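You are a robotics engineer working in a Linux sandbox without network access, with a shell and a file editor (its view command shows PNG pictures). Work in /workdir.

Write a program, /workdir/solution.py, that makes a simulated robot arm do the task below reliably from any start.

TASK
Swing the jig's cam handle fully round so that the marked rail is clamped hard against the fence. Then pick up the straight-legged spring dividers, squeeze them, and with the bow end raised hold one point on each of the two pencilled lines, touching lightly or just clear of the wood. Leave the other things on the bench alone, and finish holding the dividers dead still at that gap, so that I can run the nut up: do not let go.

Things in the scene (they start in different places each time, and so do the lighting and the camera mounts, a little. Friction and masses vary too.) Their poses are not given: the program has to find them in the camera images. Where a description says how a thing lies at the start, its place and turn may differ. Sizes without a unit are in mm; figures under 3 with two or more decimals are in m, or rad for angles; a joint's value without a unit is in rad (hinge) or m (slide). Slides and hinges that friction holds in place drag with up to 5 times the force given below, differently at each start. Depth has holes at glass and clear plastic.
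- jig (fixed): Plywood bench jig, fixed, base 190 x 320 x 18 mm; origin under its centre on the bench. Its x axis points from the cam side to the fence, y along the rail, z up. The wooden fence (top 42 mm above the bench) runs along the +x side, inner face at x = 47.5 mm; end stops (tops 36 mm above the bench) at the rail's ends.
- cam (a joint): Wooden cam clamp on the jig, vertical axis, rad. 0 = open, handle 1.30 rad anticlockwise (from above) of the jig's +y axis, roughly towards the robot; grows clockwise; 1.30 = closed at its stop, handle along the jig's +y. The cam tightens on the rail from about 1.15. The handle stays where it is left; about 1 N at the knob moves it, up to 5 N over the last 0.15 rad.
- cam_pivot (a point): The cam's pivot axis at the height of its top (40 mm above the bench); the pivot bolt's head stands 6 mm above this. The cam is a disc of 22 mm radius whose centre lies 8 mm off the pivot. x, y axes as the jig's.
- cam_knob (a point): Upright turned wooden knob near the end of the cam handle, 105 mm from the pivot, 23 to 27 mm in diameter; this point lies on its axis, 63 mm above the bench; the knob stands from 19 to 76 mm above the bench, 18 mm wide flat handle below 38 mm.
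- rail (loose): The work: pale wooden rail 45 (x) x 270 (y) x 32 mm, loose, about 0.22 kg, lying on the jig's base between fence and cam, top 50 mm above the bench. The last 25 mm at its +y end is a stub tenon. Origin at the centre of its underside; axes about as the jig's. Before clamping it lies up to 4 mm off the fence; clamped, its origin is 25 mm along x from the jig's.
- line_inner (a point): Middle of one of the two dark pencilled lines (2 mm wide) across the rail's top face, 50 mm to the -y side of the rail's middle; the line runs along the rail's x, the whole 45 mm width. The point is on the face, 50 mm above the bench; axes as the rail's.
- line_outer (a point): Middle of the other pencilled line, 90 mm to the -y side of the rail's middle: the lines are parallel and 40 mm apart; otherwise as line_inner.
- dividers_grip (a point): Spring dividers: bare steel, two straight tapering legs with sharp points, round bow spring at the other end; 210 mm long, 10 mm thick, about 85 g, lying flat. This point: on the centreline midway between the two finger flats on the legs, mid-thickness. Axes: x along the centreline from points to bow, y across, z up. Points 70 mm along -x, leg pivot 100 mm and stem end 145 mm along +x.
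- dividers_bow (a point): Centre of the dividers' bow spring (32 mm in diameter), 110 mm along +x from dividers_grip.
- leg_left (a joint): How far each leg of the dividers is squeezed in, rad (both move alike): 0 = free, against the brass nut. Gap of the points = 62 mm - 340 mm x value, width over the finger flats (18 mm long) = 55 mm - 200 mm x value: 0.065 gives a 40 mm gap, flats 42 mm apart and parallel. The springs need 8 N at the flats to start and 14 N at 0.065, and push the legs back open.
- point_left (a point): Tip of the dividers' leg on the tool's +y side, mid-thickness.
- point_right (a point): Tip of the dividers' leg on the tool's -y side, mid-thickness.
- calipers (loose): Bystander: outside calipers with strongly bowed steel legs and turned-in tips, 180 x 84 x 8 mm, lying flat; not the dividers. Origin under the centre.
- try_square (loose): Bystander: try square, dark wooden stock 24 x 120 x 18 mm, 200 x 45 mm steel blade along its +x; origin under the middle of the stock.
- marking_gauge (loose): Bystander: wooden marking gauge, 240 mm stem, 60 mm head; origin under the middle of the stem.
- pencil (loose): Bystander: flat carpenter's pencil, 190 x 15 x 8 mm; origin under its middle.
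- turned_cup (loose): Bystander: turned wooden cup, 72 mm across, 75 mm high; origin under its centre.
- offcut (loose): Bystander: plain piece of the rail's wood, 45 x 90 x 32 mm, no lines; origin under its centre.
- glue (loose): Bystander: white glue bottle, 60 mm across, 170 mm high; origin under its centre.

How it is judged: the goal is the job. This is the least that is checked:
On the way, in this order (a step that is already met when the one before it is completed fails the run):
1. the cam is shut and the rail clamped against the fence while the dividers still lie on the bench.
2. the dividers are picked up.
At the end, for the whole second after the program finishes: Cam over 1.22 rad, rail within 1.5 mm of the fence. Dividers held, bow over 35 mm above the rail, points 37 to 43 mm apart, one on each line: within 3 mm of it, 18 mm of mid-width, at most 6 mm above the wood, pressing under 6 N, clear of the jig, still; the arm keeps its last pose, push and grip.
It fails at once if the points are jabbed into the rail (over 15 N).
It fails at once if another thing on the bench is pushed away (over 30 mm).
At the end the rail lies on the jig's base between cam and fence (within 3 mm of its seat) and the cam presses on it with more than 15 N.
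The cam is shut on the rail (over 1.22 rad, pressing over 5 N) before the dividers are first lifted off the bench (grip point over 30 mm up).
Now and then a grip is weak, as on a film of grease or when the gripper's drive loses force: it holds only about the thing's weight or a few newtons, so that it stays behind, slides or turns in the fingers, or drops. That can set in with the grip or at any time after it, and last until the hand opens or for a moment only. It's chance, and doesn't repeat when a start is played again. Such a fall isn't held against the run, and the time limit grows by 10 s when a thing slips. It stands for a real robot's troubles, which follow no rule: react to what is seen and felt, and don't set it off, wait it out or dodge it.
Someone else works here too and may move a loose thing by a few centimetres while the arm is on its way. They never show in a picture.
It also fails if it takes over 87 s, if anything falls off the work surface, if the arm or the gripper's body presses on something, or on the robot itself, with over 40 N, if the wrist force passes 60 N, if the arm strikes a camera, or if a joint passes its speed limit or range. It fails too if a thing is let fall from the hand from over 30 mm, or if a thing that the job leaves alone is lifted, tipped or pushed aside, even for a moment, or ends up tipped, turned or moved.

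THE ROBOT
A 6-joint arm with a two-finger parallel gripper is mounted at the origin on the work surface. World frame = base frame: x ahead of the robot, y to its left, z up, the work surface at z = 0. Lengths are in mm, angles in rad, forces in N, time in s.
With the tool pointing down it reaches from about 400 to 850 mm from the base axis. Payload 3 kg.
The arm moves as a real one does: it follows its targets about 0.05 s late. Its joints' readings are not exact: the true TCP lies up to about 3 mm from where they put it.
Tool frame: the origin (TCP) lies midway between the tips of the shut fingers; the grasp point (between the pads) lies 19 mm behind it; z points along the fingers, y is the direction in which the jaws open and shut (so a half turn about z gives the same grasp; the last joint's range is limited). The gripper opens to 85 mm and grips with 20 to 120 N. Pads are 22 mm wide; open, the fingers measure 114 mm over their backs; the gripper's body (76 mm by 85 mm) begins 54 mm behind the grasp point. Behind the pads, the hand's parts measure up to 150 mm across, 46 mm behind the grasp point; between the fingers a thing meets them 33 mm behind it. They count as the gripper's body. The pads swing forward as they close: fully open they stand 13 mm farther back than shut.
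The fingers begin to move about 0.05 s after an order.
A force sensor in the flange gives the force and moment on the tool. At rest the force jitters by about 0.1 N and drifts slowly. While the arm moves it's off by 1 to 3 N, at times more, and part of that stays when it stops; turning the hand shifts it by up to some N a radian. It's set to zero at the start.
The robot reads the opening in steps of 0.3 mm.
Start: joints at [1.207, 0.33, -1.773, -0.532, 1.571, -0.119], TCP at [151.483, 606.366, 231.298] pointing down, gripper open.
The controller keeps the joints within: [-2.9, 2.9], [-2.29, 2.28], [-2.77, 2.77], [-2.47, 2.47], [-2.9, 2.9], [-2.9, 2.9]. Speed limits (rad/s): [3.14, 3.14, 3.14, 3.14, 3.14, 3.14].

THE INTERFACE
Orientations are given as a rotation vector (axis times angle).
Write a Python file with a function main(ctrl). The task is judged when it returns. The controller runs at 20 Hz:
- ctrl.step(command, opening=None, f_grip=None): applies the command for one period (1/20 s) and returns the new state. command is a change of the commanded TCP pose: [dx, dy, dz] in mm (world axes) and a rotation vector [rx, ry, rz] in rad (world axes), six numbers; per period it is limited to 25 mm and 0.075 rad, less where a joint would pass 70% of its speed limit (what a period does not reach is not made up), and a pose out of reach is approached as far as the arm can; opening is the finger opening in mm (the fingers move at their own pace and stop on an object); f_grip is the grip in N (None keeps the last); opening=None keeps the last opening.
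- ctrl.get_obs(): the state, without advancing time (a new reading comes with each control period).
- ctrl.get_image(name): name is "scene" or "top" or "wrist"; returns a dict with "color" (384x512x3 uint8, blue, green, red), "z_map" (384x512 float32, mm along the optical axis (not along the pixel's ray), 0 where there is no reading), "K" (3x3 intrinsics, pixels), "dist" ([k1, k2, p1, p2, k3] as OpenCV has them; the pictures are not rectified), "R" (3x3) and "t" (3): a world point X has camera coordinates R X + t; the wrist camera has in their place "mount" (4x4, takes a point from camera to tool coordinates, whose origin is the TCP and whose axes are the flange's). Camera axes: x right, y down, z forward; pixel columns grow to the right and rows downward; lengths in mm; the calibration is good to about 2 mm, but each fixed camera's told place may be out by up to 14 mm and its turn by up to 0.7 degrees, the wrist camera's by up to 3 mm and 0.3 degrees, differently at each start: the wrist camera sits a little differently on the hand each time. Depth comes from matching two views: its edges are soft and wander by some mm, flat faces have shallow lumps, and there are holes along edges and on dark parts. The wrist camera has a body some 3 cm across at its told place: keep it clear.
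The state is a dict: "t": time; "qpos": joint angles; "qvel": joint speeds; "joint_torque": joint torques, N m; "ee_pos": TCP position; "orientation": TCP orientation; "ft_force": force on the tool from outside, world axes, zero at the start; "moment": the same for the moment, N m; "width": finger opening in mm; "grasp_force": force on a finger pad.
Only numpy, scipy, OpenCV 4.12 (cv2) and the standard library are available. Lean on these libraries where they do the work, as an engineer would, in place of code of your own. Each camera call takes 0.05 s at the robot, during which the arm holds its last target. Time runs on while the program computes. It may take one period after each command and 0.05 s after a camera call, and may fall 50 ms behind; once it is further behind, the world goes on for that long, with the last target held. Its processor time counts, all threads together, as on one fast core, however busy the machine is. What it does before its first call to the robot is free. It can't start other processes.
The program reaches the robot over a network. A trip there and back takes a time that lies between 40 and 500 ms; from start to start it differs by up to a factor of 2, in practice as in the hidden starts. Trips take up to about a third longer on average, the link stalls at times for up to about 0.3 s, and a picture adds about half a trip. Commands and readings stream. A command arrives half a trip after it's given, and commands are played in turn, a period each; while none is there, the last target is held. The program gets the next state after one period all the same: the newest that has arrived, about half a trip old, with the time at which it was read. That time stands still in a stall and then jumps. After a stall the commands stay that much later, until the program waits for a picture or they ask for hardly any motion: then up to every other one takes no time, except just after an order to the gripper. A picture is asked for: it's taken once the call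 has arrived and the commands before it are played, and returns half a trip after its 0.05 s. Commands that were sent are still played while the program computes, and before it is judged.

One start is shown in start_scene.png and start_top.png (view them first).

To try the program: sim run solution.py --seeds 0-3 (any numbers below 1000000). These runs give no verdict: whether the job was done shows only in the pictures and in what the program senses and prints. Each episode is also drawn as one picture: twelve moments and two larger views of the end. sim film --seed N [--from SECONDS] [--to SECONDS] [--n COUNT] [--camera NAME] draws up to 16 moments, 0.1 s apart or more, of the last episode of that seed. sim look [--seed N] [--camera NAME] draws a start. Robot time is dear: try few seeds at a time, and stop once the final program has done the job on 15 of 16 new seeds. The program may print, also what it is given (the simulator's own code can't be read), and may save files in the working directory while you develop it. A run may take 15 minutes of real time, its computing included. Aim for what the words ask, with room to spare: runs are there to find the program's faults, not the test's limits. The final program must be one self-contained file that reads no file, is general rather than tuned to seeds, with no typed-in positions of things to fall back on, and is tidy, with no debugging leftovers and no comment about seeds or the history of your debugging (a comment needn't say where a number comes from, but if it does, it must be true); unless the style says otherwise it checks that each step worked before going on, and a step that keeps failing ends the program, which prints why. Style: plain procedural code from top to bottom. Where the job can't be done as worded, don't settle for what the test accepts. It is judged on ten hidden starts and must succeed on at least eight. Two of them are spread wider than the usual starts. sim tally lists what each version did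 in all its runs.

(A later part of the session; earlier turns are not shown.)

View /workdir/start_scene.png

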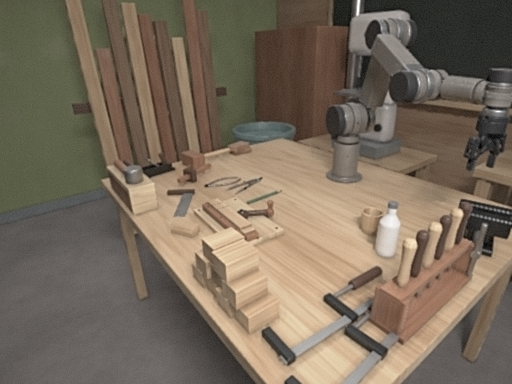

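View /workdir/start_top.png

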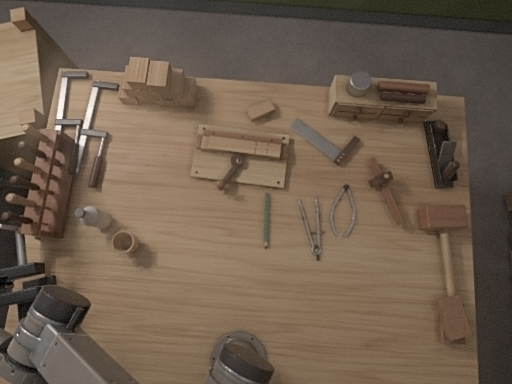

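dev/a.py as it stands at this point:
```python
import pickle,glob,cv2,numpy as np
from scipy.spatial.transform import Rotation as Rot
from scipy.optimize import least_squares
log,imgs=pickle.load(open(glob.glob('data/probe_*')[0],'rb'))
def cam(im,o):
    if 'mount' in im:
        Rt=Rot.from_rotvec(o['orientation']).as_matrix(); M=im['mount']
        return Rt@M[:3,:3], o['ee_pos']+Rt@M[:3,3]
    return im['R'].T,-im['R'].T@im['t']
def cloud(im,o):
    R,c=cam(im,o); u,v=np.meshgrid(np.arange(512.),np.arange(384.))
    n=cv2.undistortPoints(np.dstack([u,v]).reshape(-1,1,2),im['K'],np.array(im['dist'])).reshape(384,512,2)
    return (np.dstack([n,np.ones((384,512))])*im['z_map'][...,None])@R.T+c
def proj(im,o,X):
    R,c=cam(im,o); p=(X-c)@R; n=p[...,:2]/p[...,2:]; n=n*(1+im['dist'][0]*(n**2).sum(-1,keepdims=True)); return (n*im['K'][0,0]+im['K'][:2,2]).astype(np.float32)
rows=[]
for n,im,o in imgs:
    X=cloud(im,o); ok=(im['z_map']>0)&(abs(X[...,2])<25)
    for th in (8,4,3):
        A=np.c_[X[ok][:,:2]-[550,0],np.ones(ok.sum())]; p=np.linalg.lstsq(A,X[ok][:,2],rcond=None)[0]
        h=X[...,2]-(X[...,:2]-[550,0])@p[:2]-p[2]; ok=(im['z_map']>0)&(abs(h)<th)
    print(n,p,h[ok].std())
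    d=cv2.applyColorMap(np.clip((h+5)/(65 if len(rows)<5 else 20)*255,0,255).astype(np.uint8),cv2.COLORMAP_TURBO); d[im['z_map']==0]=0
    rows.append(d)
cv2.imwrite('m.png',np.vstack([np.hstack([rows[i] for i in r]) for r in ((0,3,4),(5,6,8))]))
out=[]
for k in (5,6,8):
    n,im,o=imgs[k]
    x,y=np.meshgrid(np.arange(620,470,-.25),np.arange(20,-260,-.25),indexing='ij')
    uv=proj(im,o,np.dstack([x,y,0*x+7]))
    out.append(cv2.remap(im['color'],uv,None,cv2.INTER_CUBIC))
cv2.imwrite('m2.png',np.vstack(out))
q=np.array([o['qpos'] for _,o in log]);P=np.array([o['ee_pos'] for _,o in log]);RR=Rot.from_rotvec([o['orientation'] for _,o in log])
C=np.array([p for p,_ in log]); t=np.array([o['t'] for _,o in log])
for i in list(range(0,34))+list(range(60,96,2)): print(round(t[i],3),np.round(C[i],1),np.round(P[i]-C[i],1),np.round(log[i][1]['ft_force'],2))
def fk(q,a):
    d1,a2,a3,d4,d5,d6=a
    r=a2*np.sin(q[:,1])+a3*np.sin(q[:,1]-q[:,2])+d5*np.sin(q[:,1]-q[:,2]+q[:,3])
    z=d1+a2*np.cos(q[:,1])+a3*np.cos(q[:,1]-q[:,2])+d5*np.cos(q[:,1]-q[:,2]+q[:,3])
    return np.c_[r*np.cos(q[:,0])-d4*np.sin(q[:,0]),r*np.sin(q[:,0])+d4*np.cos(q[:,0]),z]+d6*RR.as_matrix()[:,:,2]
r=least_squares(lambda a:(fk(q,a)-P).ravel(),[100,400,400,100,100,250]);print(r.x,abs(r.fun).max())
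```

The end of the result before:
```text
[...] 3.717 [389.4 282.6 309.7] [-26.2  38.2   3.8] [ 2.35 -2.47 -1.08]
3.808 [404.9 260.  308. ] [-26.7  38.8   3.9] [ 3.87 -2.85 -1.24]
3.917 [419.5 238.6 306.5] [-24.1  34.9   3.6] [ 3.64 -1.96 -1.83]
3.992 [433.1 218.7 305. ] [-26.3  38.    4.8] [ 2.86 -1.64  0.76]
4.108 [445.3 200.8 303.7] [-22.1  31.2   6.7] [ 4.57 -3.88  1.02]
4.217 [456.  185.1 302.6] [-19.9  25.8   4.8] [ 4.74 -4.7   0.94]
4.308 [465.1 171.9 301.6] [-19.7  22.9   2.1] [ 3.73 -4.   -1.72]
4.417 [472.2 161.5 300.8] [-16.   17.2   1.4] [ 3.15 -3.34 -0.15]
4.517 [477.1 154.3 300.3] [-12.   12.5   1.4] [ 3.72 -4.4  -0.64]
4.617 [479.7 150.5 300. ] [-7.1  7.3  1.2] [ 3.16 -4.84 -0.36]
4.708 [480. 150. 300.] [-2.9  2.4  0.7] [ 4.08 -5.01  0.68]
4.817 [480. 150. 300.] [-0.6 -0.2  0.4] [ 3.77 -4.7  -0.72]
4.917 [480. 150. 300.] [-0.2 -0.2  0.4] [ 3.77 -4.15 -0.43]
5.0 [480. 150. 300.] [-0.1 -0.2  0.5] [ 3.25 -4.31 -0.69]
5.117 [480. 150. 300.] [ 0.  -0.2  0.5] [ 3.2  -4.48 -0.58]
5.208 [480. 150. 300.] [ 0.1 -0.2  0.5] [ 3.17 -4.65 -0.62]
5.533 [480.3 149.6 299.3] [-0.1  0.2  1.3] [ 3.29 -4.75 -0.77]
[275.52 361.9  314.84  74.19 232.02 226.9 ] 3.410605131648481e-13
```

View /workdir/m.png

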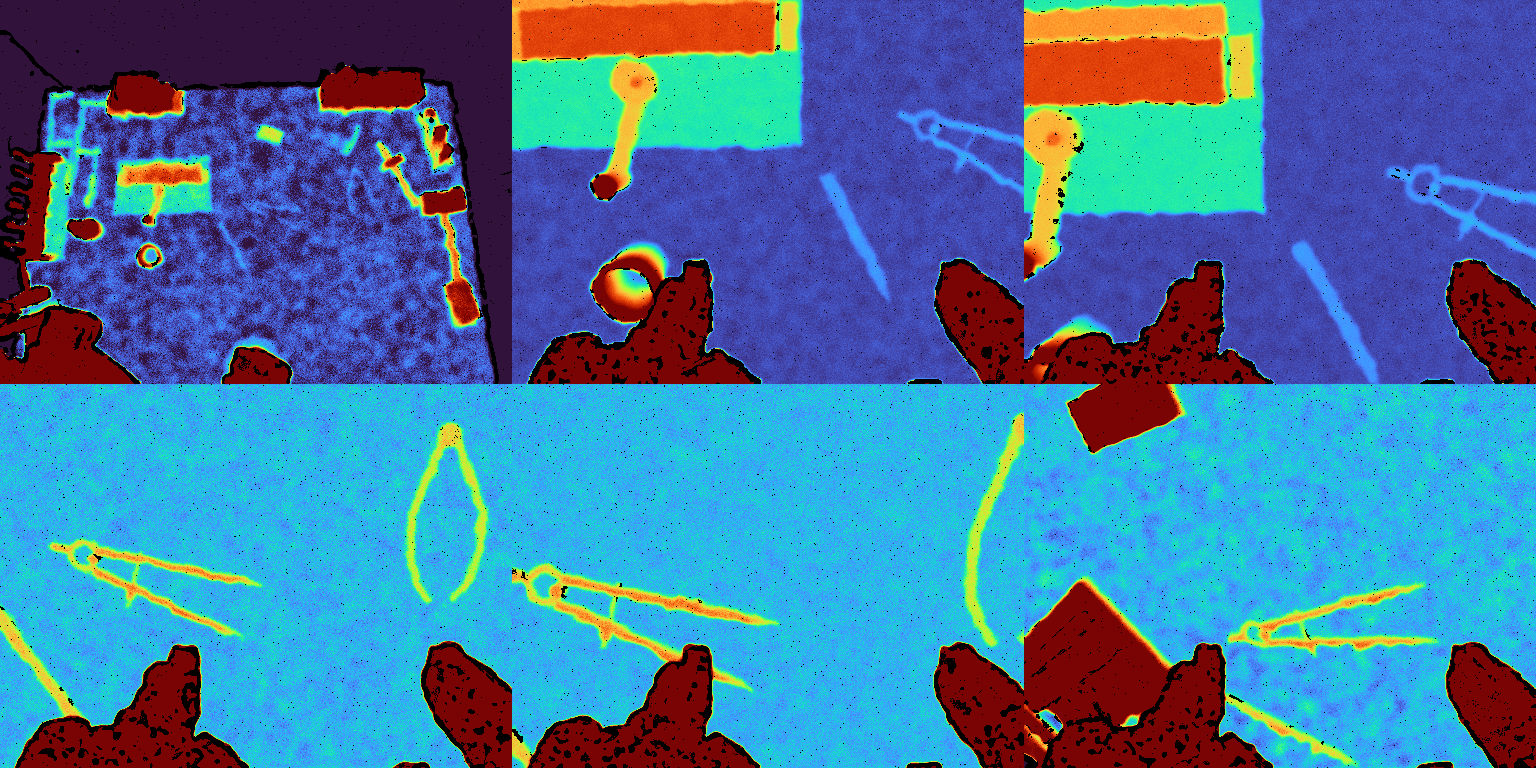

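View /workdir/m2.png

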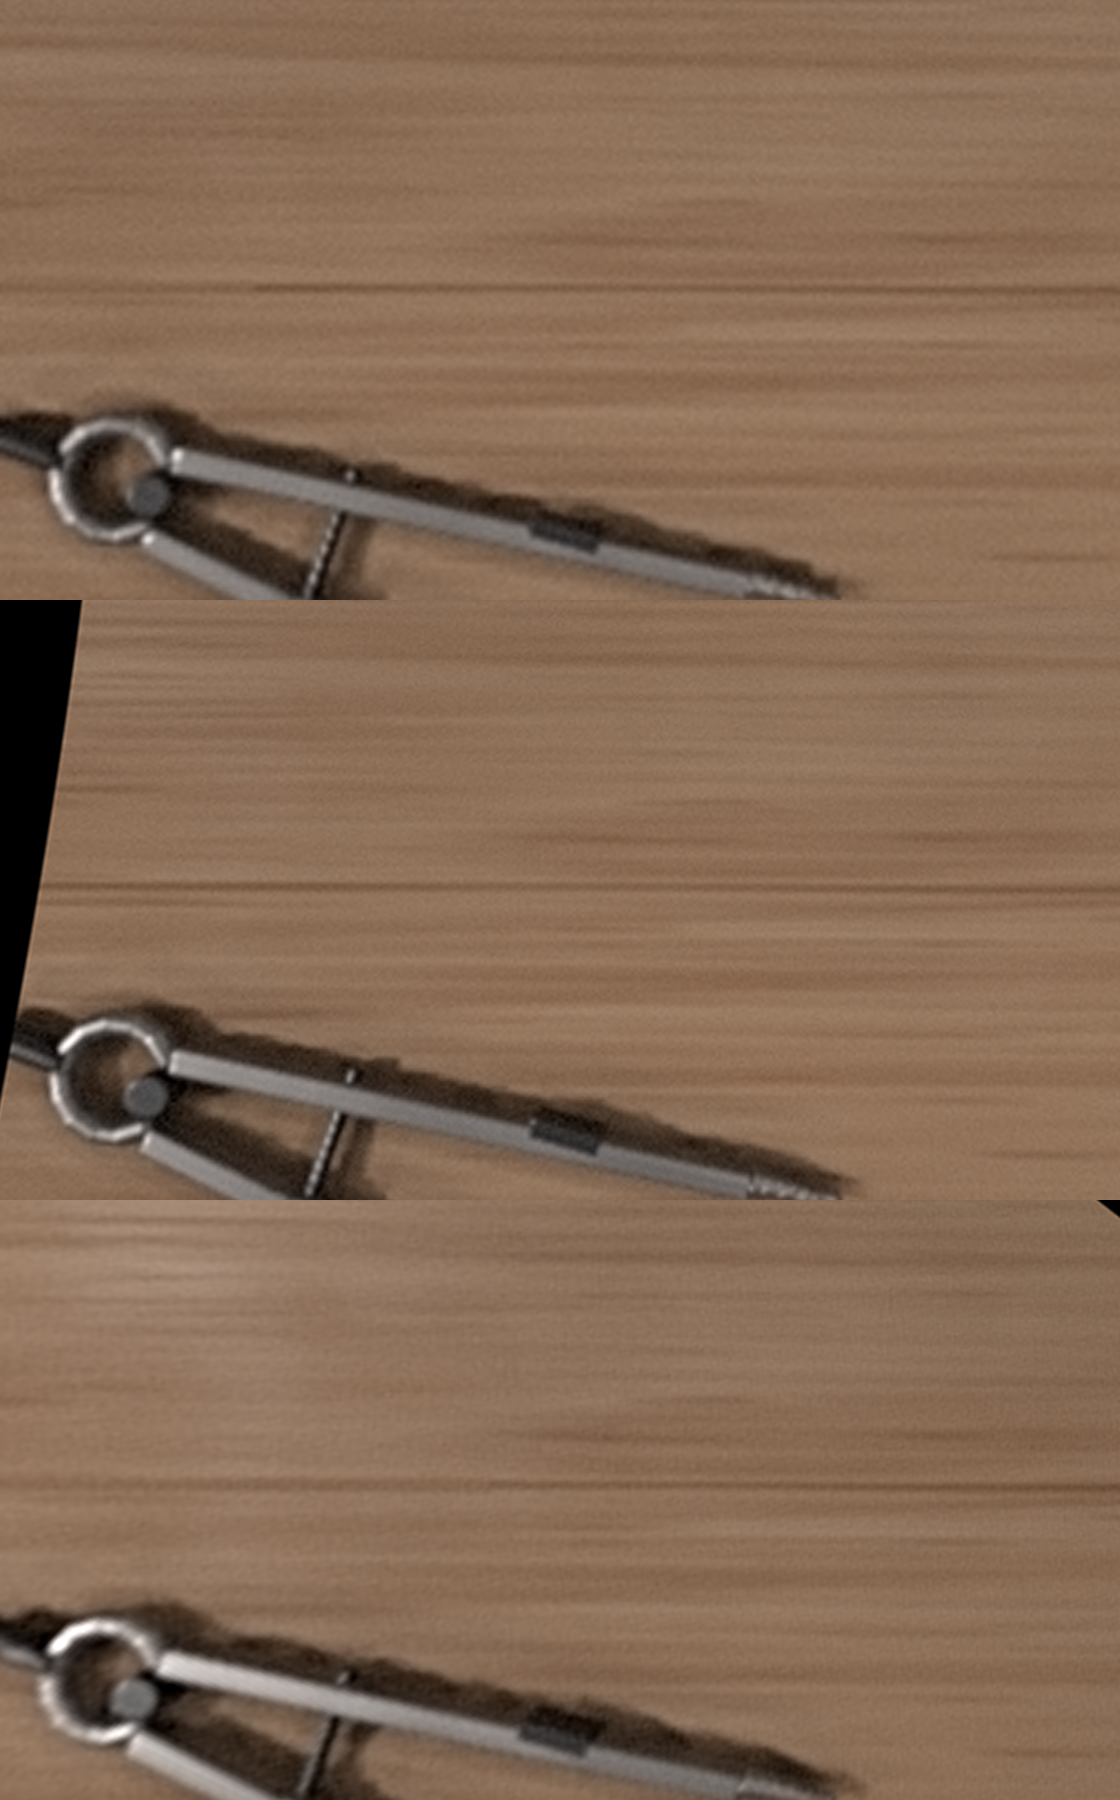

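```bash
cd /workdir; cat > dev/b.py <<'E'
exec(open('dev/a.py').read().split('rows=[]')[0])
def steel(c):
    c=cv2.GaussianBlur(c.astype(np.float32),(0,0),.6); s=(c[...,2]-c[...,0])/(c[...,2]+c[...,0]+6); return np.clip(1-s/np.median(s),0,1)
out=[]
for k in (5,6):
    n,im,o=imgs[k]
    x,y=np.meshgrid(np.arange(530,390,-.25),np.arange(20,-260,-.25),indexing='ij')
    uv=proj(im,o,np.dstack([x,y,0*x+9]))
    out.append(np.hstack([cv2.remap(im['color'],uv,None,cv2.INTER_CUBIC),cv2.cvtColor((cv2.remap(steel(im['color']),uv,None,cv2.INTER_LINEAR)*255).astype(np.uint8),cv2.COLOR_GRAY2BGR)]))
cv2.imwrite('m2.png',np.vstack(out))
M=cv2.imread('pics/look_1.png')
o=[(steel(cv2.imread(f'pics/look_{i}.png'))[80:280,180:480]*255).astype(np.uint8) for i in range(1,13)]
cv2.imwrite('m.png',cv2.resize(np.vstack([np.hstack(o[i*3:i*3+3]) for i in range(4)]),None,fx=1.7,fy=1.7))
E
python3 dev/b.py
```

View /workdir/m.png

View /workdir/m2.png

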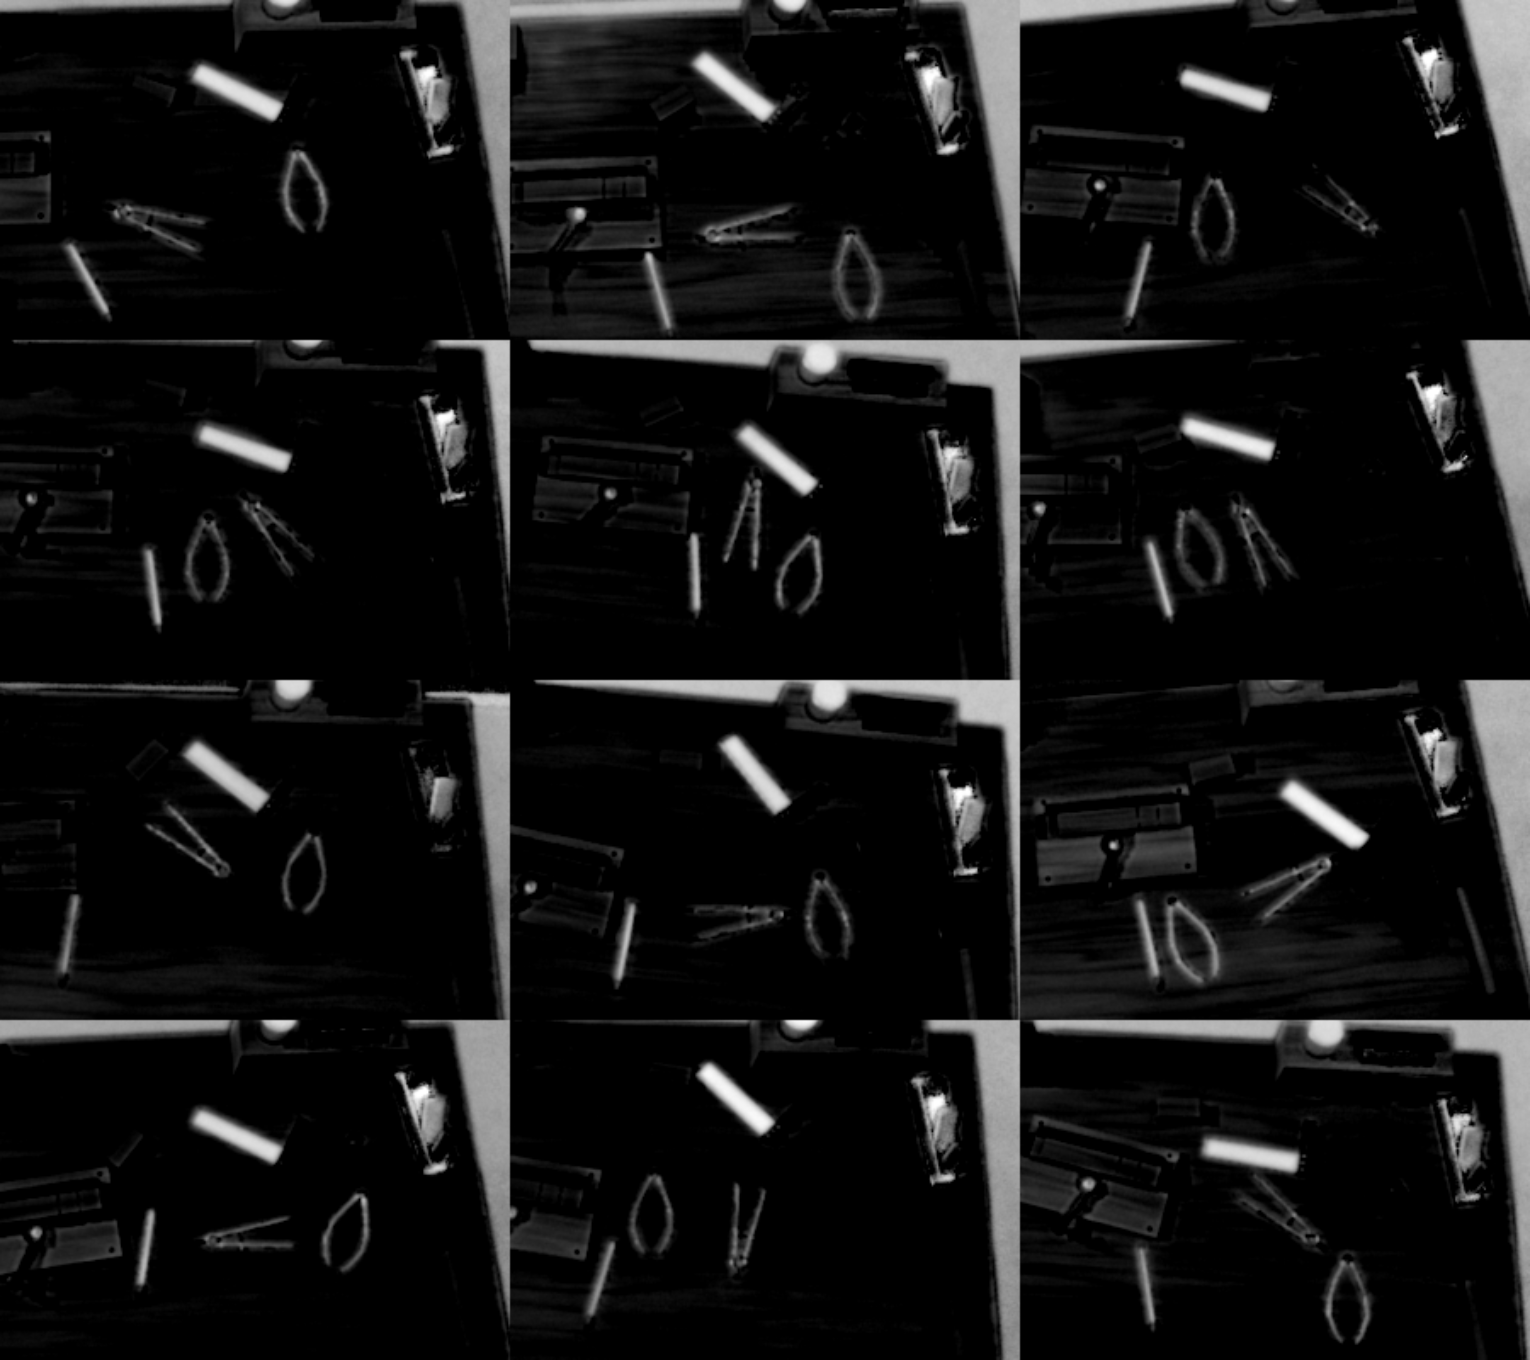

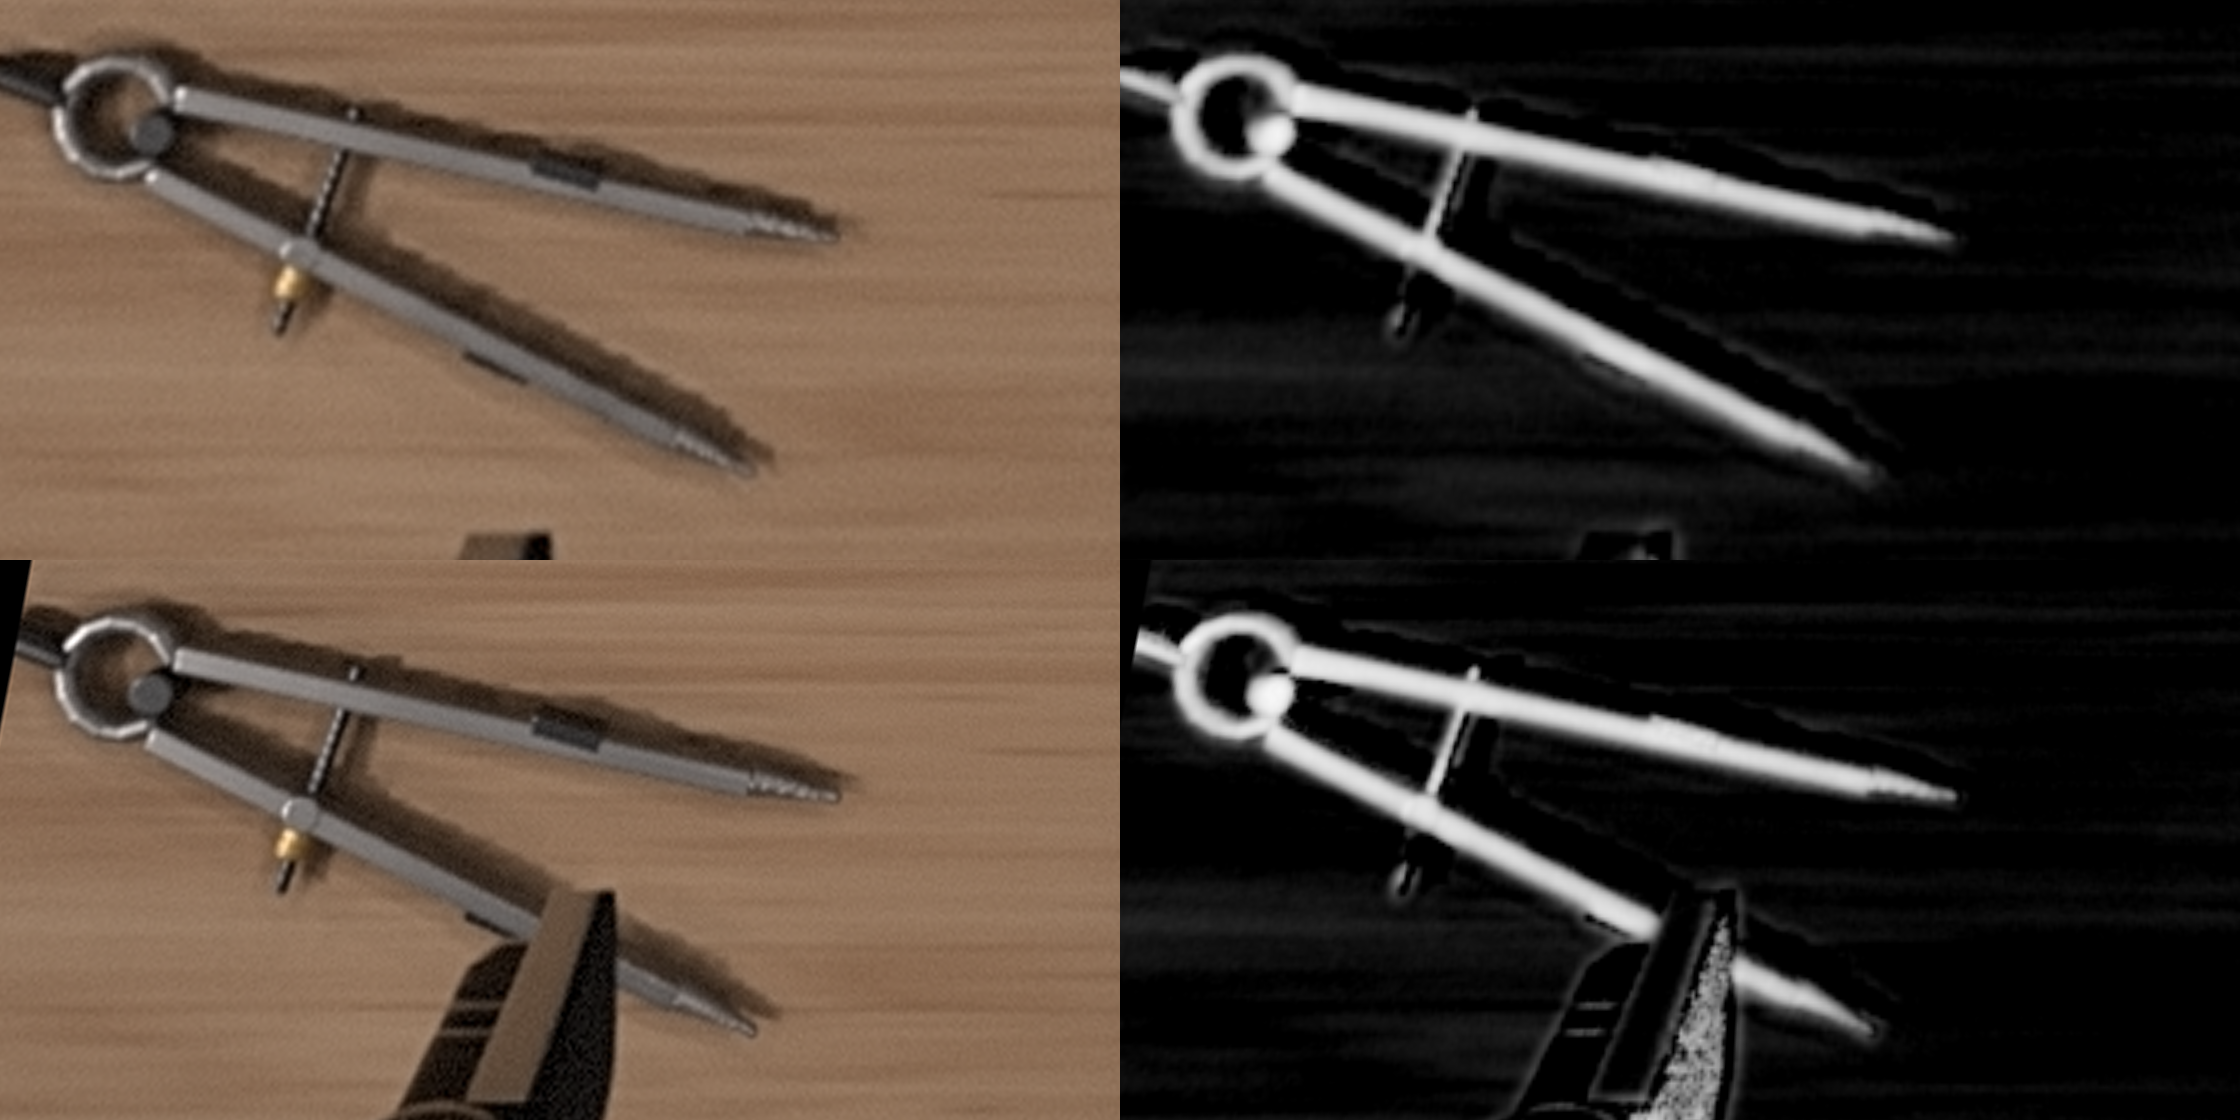

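```bash
cd /workdir; cat > dev/core.py <<'E'
import cv2
import numpy as np
from scipy.ndimage import map_coordinates
from scipy.optimize import least_squares
from scipy.spatial.transform import Rotation
from scipy.special import expit

cv2.setNumThreads(1)

PERIOD = 0.05
POINT_DOWN = Rotation.from_rotvec([np.pi, 0, 0])
arm = {}

def rotation(pose):
    return Rotation.from_euler("ZYX", pose[3:])

def to_world(pose, points):
    return rotation(pose).apply(points) + pose[:3]

def to_local(pose, points):
    return rotation(pose).inv().apply(points - pose[:3])

def flat_pose(x, y, z, yaw):
    return np.array([x, y, z, yaw, 0.0, 0.0])

def wrap(angle):
    return (angle + np.pi) % (2 * np.pi) - np.pi

def read_pose(state):
    angles = (Rotation.from_rotvec(state["orientation"]) * POINT_DOWN.inv()).as_euler("ZYX")
    return np.r_[state["ee_pos"], angles]

def step_to(ctrl, pose, opening=None, f_grip=None):
    turn = rotation(pose) * rotation(arm["target"]).inv()
    state = ctrl.step(np.r_[pose[:3] - arm["target"][:3], turn.as_rotvec()], opening, f_grip)
    arm["target"] = np.array(pose, float)
    return state

def hold(ctrl, seconds, opening=None, f_grip=None):
    return [step_to(ctrl, arm["target"], opening, f_grip) for _ in range(round(seconds / PERIOD))]

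def settle(ctrl):
    for _ in range(24):
        state = step_to(ctrl, arm["target"])
        now = read_pose(state)
        if (np.linalg.norm(now[:3] - arm["target"][:3]) < 1.2 and abs(wrap(now[3:] - arm["target"][3:])).max() < 0.004
                and abs(state["qvel"]).max() < 0.012):
            break
    return state

def move(ctrl, goal, speed=260.0, opening=None):
    start = arm["target"]
    distance = np.linalg.norm(goal[:3] - start[:3])
    seconds = max(distance / speed, np.sqrt(distance / 250), np.linalg.norm(goal[3:] - start[3:]) / 0.9, 0.2)
    for u in np.linspace(0, 1, int(seconds / PERIOD) + 2)[1:]:
        step_to(ctrl, start + (goal - start) * u * u * (3 - 2 * u), opening)

def make_view(image, state):
    if "mount" in image:
        tool = Rotation.from_rotvec(state["orientation"]).as_matrix()
        axes, eye = tool @ image["mount"][:3, :3], state["ee_pos"] + tool @ image["mount"][:3, 3]
    else:
        axes, eye = image["R"].T, -image["R"].T @ image["t"]
    K, dist = np.array(image["K"], float), np.array(image["dist"], float)
    rays = np.dstack(cv2.initInverseRectificationMap(K, dist, np.eye(3), np.eye(3), image["z_map"].shape[::-1], cv2.CV_32FC1))
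    depth = np.where(image["z_map"] > 0, image["z_map"], np.nan)
    cloud = (np.dstack([rays, np.ones_like(depth)]) * depth[..., None]) @ axes.T + eye
    colour = cv2.GaussianBlur(image["color"].astype(np.float32), (0, 0), 0.6)
    warmth = (colour[..., 2] - colour[..., 0]) / (colour[..., 2] + colour[..., 0] + 6)
    steel = np.clip(1 - warmth / np.median(warmth[abs(cloud[..., 2]) < 60]), 0, 1)
    return dict(axes=axes, eye=eye, K=K, dist=dist, depth=depth, cloud=cloud, steel=steel, grey=colour.mean(axis=2))

def level_on_bench(view):
    points = view["cloud"][::4, ::4].reshape(-1, 3)
    points = points[abs(points[:, 2]) < 30]
    counts, edges = np.histogram(points[:, 2], bins=15, range=(-15, 15))
    ...

def project(view, points):
    local = (points - view["eye"]) @ view["axes"]
    xy = local[..., :2] / local[..., 2:]
    r2 = np.minimum((xy ** 2).sum(axis=-1, keepdims=True), 2)
    return xy * (1 + view["dist"][0] * r2) * np.diag(view["K"])[:2] + view["K"][:2, 2]

def sample(view, picture, points):
    pixels = project(view, points)
    return map_coordinates(picture, [pixels[..., 1], pixels[..., 0]], order=1, cval=np.nan)

def height_map(view, low, high, cell):
    points = view["cloud"][np.isfinite(view["depth"])]
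    bins = [np.arange(a - cell / 2, b, cell) for a, b in zip(low, high)]
    count = np.histogram2d(points[:, 0], points[:, 1], bins)[0]
    total = np.histogram2d(points[:, 0], points[:, 1], bins, weights=np.clip(points[:, 2], 0, 80))[0]
    return (cv2.GaussianBlur(total, (0, 0), 0.7) / (cv2.GaussianBlur(count, (0, 0), 0.7) + 1e-6)).astype(np.float32)

def grid(low, high, cell, z=0.0):
    x, y = np.meshgrid(*[np.arange(a, b, cell) for a, b in zip(low, high)], indexing="ij")
    return np.dstack([x, y, np.full_like(x, z)])

def match_turned(picture, shape, radius, cell, yaws):
    """Best score and [dx, dy, yaw] from the picture's corner"""
    n = int(radius / cell)
    template = shape(grid([-n * cell] * 2, [(n + 0.5) * cell] * 2, cell)).astype(np.float32)
    padded = cv2.copyMakeBorder(picture, n, n, n, n, cv2.BORDER_CONSTANT)
    found = []
    for yaw in yaws:
        turned = cv2.warpAffine(template, cv2.getRotationMatrix2D((n, n), np.degrees(yaw), 1), template.shape)
        x, y, w, h = cv2.boundingRect((abs(turned) > 1e-3).astype(np.uint8))
        part = padded[y:y + h + picture.shape[0] - 1, x:x + w + picture.shape[1] - 1]
        _, score, _, (column, row) = cv2.minMaxLoc(cv2.matchTemplate(part, turned[y:y + h, x:x + w], cv2.TM_CCOEFF_NORMED))
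        found.append((score, row * cell, column * cell, yaw))
    return max(found)

def jig_height(points, rail_x=25.0):
    def box(x0, x1, y0, y1):
        x, y = points[..., 0], points[..., 1]
        return expit(np.minimum(np.minimum(x - x0, x1 - x), np.minimum(y - y0, y1 - y)))
    return 18 * box(-95, 95, -160, 160) + 24 * box(47.5, 67, -135, 135) + 32 * box(rail_x - 22.5, rail_x + 22.5, -135, 110)
E
cat > dev/c.py <<'E'
import pickle,glob,time
exec(open('dev/core.py').read())
log,imgs=pickle.load(open(glob.glob('data/probe_*')[0],'rb'))
v=make_view(*imgs[0][1:])
t=time.time();H=height_map(v,(300,-600),(950,600),6.)
r=match_turned(H,jig_height,200,6.,np.arange(-1.6,1.6,.06));print(r,time.time()-t)
jig=flat_pose(300+r[1],-600+r[2],0,r[3]);print(jig)
out=[]
for k in (0,3,4):
    v=make_view(*imgs[k][1:]); v['cloud']=to_local(jig,v['cloud'].reshape(-1,3)).reshape(384,512,3)
    H=height_map(v,(-160,-200),(120,200),1. if k else 4.)
    out.append(cv2.resize(cv2.applyColorMap((H*3).astype(np.uint8),cv2.COLORMAP_TURBO),(1200,840),interpolation=cv2.INTER_NEAREST))
cv2.imwrite('m.png',np.vstack(out)[::2,::2])
E
python3 dev/c.py
```

View /workdir/m.png

```text
(0.9084192514419556, 288.0, 900.0, np.float64(0.02000000000000135)) 0.06710457801818848
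[5.88e+02 3.00e+02 0.00e+00 2.00e-02 0.00e+00 0.00e+00]
```

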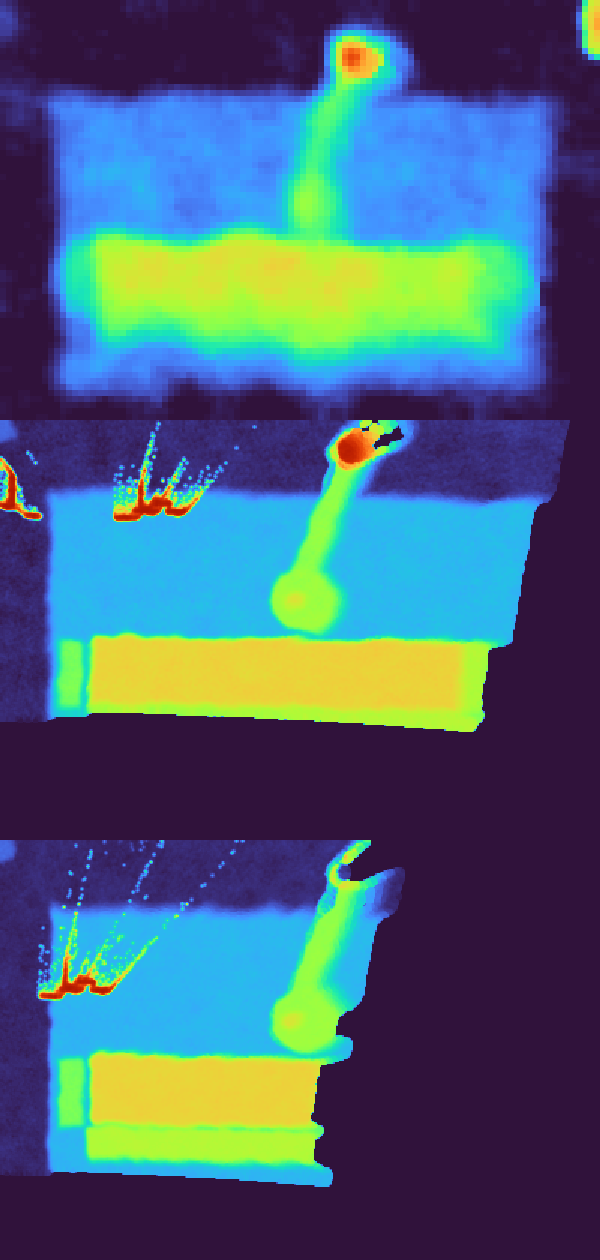

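```bash
cd /workdir; python3 - <<'E'
s=open('dev/core.py').read()
a=s.index('def level_on_bench'); b=s.index('def project')
s=s[:a]+'''def level_on_bench(view):
    points = view["cloud"][::5, ::5].reshape(-1, 3)
    points = points[abs(points[:, 2]) < 30]
    design = np.c_[points[:, :2] - view["eye"][:2], np.ones(len(points))]
    plane = np.array([0, 0, np.percentile(points[:, 2], 20)])
    for band in (8, 5, 3, 3):
        near = abs(points[:, 2] - design @ plane) < band
        plane = np.linalg.lstsq(design[near], points[near, 2], rcond=None)[0]
    tilt = Rotation.from_rotvec([-plane[1], plane[0], 0]).as_matrix()
    eye = view["eye"] - [0, 0, plane[2]]
    print("plane",plane)
    return dict(view, axes=tilt @ view["axes"], eye=eye, cloud=(view["cloud"] - view["eye"]) @ tilt.T + eye)

def look(ctrl, camera):
    settle(ctrl)
    image = ctrl.get_image(camera)
    return make_view(image, step_to(ctrl, arm["target"]))

'''+s[b:]
a=s.index('def jig_height')
s=s[:a]+'''def jig_height(points, rail_x=24.0, soft=2.0):
    def box(x0, x1, y0, y1):
        x, y = points[..., 0], points[..., 1]
        return expit(np.minimum(np.minimum(x - x0, x1 - x), np.minimum(y - y0, y1 - y)) / soft)
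    return 18 * box(-95, 95, -160, 160) + 24 * box(47.5, 72, -137, 137) + 32 * box(rail_x - 22.5, rail_x + 22.5, -135, 110)

def find_jig(view):
    low=np.array([300,-650])
    score, x, y, yaw = match_turned(height_map(view, low, (950, 650), 6.0), jig_height, 200, 6.0, np.arange(-1.6, 1.6, 0.06))
    print('jig',score)
    return flat_pose(low[0] + x, low[1] + y, 0, yaw)

def measure_jig(view, jig):
    cloud = view["cloud"].reshape(-1, 3)
    cloud = cloud[cloud[:, 2] < 85]
    local = to_local(jig, cloud)
    cloud = cloud[(local[:, 0] > -170) & (local[:, 0] < 120) & (abs(local[:, 1]) < 190)]
    some = cloud[::7]
    fit = np.r_[jig[:2], jig[3], 24.0]
    for soft in (6.0, 1.0):
        fit = least_squares(lambda p: jig_height(to_local(flat_pose(p[0], p[1], 0, p[2]), some), p[3], soft) - some[:, 2], fit,
                            loss="soft_l1", f_scale=3, x_scale=[1, 1, 0.01, 1], max_nfev=12).x
    jig = flat_pose(fit[0], fit[1], 0, fit[2])
    local = to_local(jig, cloud)
    patch = grid((-39, -12), (-15, 12), 0.5, 44).reshape(-1, 3)
    st=sample(view, view["steel"], to_world(jig, patch))
    reach = np.linalg.norm(local[:, :2] - [-27, 0], axis=1)
    pivot = local[(reach<10)&(local[:,2]>43)].mean(axis=0)
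    knob = local[(abs(reach - 105) < 22) & (local[:, 2] > 70) & (local[:, 0] < 0)].mean(axis=0)
    print('jig',jig,'rail',fit[3],'pivot',pivot,patch[st>.5].mean(0),'knob',knob, np.linalg.norm(knob[:2]-[-27,0]))
    return jig, 1.3 + np.arctan2(knob[0] + 27, knob[1])

def dividers_outline(squeeze=0.0):
    """centre lines: x towards points"""
    x = np.arange(-94, 69, 3.0)
    y = np.interp(x, [-96, 48, 70], [10.7, 28.6, 31]) - squeeze * (x + 100)
    a = np.linspace(0.9, 2 * np.pi - 0.9, 20)
    stem = np.arange(-143, -125, 3.0)
    on = np.r_[np.c_[x, y], np.c_[x, -y], np.c_[-110 + 14 * np.cos(a), 14 * np.sin(a)], np.c_[stem, 0 * stem]]
    out = np.r_[np.tile([0, 1], (2 * len(x) , 1)), np.c_[np.cos(a), np.sin(a)], np.tile([0, 1], (len(stem), 1))]
    return np.c_[on, np.zeros(len(on))], np.c_[out, np.zeros(len(on))]

from scipy.spatial import cKDTree
def dividers_template(points):
    distance = cKDTree(dividers_outline()[0]).query(points + [-38, 0, 0])[0]
    return np.exp(-(distance / 4.5) ** 2) * (distance < 10)

def find_dividers(view, low, high, z=5.0):
    cell = 3.0
    steel = np.nan_to_num(sample(view, view["steel"], grid(low, high, cell, z))).astype(np.float32)
    ridges = cv2.GaussianBlur(cv2.morphologyEx(steel, cv2.MORPH_TOPHAT, np.ones((7, 7))), (0, 0), 0.7)
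    ridges += 0.02 * (np.indices(ridges.shape).sum(axis=0) % 2)
    score, x, y, yaw = match_turned(ridges, dividers_template, 126, cell, np.arange(-np.pi, np.pi, 0.07))
    return score, flat_pose(low[0] + x + 38 * np.cos(yaw), low[1] + y + 38 * np.sin(yaw), z, yaw)

def fit_dividers(view, pose):
    on, out = dividers_outline()
    for blur in (5.0, 1.5):
        steel = cv2.GaussianBlur(view["steel"], (0, 0), blur)
        f = least_squares(lambda p: 1 - np.nan_to_num(sample(view, steel, to_world(flat_pose(p[0], p[1], 5, p[2]), on))), pose[[0, 1, 3]],
                          x_scale=[1, 1, 0.01], max_nfev=25)
        pose = flat_pose(*f.x[:2], 5, f.x[2])
    print('fit',pose,1-f.fun.mean())
    return pose

def pad_setback(opening):
    return 57.2 - np.sqrt(57.5 ** 2 - (opening / 2 - 5.5) ** 2)
'''
open('dev/core.py','w').write(s)
E
cat > dev/rec.py <<'E'

import pickle as _pk, time as _tm
class _Rec:
    def __init__(s,c): s.c=c; s.log=[]; s.imgs=[]; s.pend=None
    def get_obs(s): return s.c.get_obs()
    def step(s,cmd,opening=None,f_grip=None):
        o=s.c.step(cmd,opening,f_grip); s.log.append((np.array(cmd),opening,o,arm['target'].copy()))
        if s.pend: s.imgs.append(s.pend+(o,)); s.pend=None
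        return o
    def get_image(s,n):
        im=s.c.get_image(n); s.pend=(n,im); return im
_main=main
def main(ctrl):
    r=_Rec(ctrl)
    np.set_printoptions(precision=3,suppress=True)
    try: _main(r)
    finally:
        name='data/run_%d.pkl'%(_tm.time()*100%1e8); print(name)
        _pk.dump((r.log,r.imgs),open(name,'wb'))
E
cat > dev/m1.py <<'E'

def main(ctrl):
    arm["target"]=read_pose(hold0(ctrl))
    top=level_on_bench(look(ctrl,'top'))
    jig=find_jig(top); sc,div=find_dividers(top,(330,-650),(900,650)); print(jig,sc,div)
    move(ctrl,arm['target']+[30,-40,70,0,0,0])
    vj=flat_pose(*to_world(jig,[-45,-15,280]),jig[3])
    move(ctrl,vj)
    jig,ang=measure_jig(level_on_bench(look(ctrl,'wrist')),jig); print('angle',ang)
    def at(a,z):
        d=jig[3]+np.pi/2+1.3-a
        return flat_pose(*(to_world(jig,[-27,0,z])+105*np.array([np.cos(d),np.sin(d),0])),d-np.pi)
    move(ctrl,at(ang,100),opening=38)
    look(ctrl,'wrist')
    move(ctrl,at(ang,57)); settle(ctrl); f0=hold(ctrl,.2,f_grip=80)[-1]['ft_force']
    a=ang
    while a<1.42:
        a+=0.02 if a<1.12 else 0.004
        s=step_to(ctrl,at(a,57)); f=rotation(arm['target']).inv().apply(s['ft_force']-f0)
        if a>1.05: print(round(a,3),f,s['width'], np.linalg.norm(s['ee_pos']-arm['target'][:3]).round(2))
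        if np.linalg.norm(f)>25: break
    for s in hold(ctrl,.3): print(s['ft_force']-f0,s['width'])
    move(ctrl,at(1.3,57)); move(ctrl,at(1.3,110)); move(ctrl,vj,opening=66)
    jig,ang=measure_jig(level_on_bench(look(ctrl,'wrist')),jig); print('angle',ang)
    move(ctrl,flat_pose(*to_world(div,[-40,0,195]),div[3]))
    v=level_on_bench(look(ctrl,'wrist'))
    sc,div=find_dividers(v,div[:2]-200,div[:2]+200); print(sc,div); div=fit_dividers(v,div)
    move(ctrl,div+[0,0,40,0,0,0])
    div=fit_dividers(level_on_bench(look(ctrl,'wrist')),div)
    move(ctrl,flat_pose(*div[:2],0,div[3])); settle(ctrl); f0=hold(ctrl,.2)[-1]['ft_force']
    while arm['target'][2]>-12:
        s=step_to(ctrl,arm['target']-[0,0,.3,0,0,0]); f=s['ft_force']-f0; print(arm['target'][2].round(1),s['ee_pos'][2].round(2),f)
        if f[2]>3: break
    z0=s['ee_pos'][2]+pad_setback(66)+1.0
    for w in np.linspace(66,42,25):
        p=arm['target'].copy(); p[2]=z0-pad_setback(w); s=step_to(ctrl,p,w,40); print(w,s['width'],s['grasp_force'],s['ft_force']-f0)
    for s in hold(ctrl,.6): print(s['width'],s['grasp_force'],s['ft_force']-f0)
    look(ctrl,'wrist')
    move(ctrl,arm['target']+[0,0,30,0,0,0]); look(ctrl,'wrist')
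    move(ctrl,arm['target']+[0,0,90,0,0,0]); look(ctrl,'wrist')
    def over(h,pitch=.4):
        p=np.r_[0,0,0,jig[3],pitch,0]; p[:3]=to_world(jig,[25,-70,50+h])-rotation(p).apply([70,0,5.8]); return p
    move(ctrl,over(50)); look(ctrl,'wrist')
    for h in (15,8):
        move(ctrl,over(h)); look(ctrl,'wrist')
    f0=hold(ctrl,.2)[-1]['ft_force']; m0=hold(ctrl,.1)[-1]['moment']
    for h in np.arange(8,-5,-.25):
        s=step_to(ctrl,over(h)); f=s['ft_force']-f0; print(h,f,s['moment']-m0,s['width'],s['grasp_force'])
        if h in (4,2,0,-2): look(ctrl,'wrist')
        if f[2]>3: break
    look(ctrl,'wrist')
def hold0(ctrl):
    for i in range(6): s=ctrl.step(np.zeros(6))
    return s
E
cat > dev/t.py <<'E'
import pickle,glob,time
exec(open('dev/core.py').read())
log,imgs=pickle.load(open(glob.glob('data/probe_*')[0],'rb'))
v=level_on_bench(make_view(*imgs[0][1:]))
t=time.time();print(find_jig(v),find_dividers(v,(330,-650),(900,650)),time.time()-t)
j=find_jig(v)
measure_jig(level_on_bench(make_view(*imgs[3][1:])),j)
for k in (5,6,8):
    t=time.time();v=level_on_bench(make_view(*imgs[k][1:]));print(time.time()-t)
    sc,d=find_dividers(v,(300,-350),(700,50));print(sc,d,time.time()-t);fit_dividers(v,d);print(time.time()-t)
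E
python3 dev/t.py
```

```text
plane [-0.00326327  0.00199466 -1.81322817]
jig 0.9134718775749207
[5.88e+02 2.98e+02 0.00e+00 2.00e-02 0.00e+00 0.00e+00] (0.7200449109077454, array([ 480.37895748, -113.17943298,    5.        ,   -1.88159265,
          0.        ,    0.        ])) 0.33531880378723145
jig 0.9134718775749207
plane [8.24060144e-04 3.11525468e-03 2.63097310e+00]
jig [5.70986375e+02 2.92930489e+02 0.00000000e+00 4.86244487e-03
 0.00000000e+00 0.00000000e+00] rail 24.725321713640806 pivot [-23.71940292   0.67643606  45.17216791] [-24.25422974  -1.73508459  44.        ] knob [-121.50304492   32.34114902   73.22064473] 99.88380959251468
plane [-4.14752463e-05  2.18046754e-03  2.55411694e+00]
0.06459331512451172
0.8473331332206726 [ 462.37895748 -116.17943298    5.           -1.88159265    0.
    0.        ] 0.1445631980895996
fit [ 463.44604506 -112.77808373    5.           -1.91351602    0.
    0.        ] 0.7183567
0.1720893383026123
plane [-3.07800890e-04  2.18771686e-03  2.39163670e+00]
0.06899595260620117
0.8050406575202942 [ 462.37895748 -116.17943298    5.           -1.88159265    0.
    0.        ] 0.14705705642700195
fit [ 463.24835995 -113.33695338    5.           -1.91036298    0.
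    0.        ] 0.73355496
0.17061424255371094
plane [2.10518736e-03 2.14587747e-03 2.42846722e+00]
0.06351852416992188
0.8552004098892212 [ 462.37895748 -110.17943298    5.           -1.88159265    0.
    0.        ] 0.14277052879333496
fit [ 462.36750298 -109.98472033    5.           -1.91005932    0.
    0.        ] 0.697481
0.17369604110717773
```

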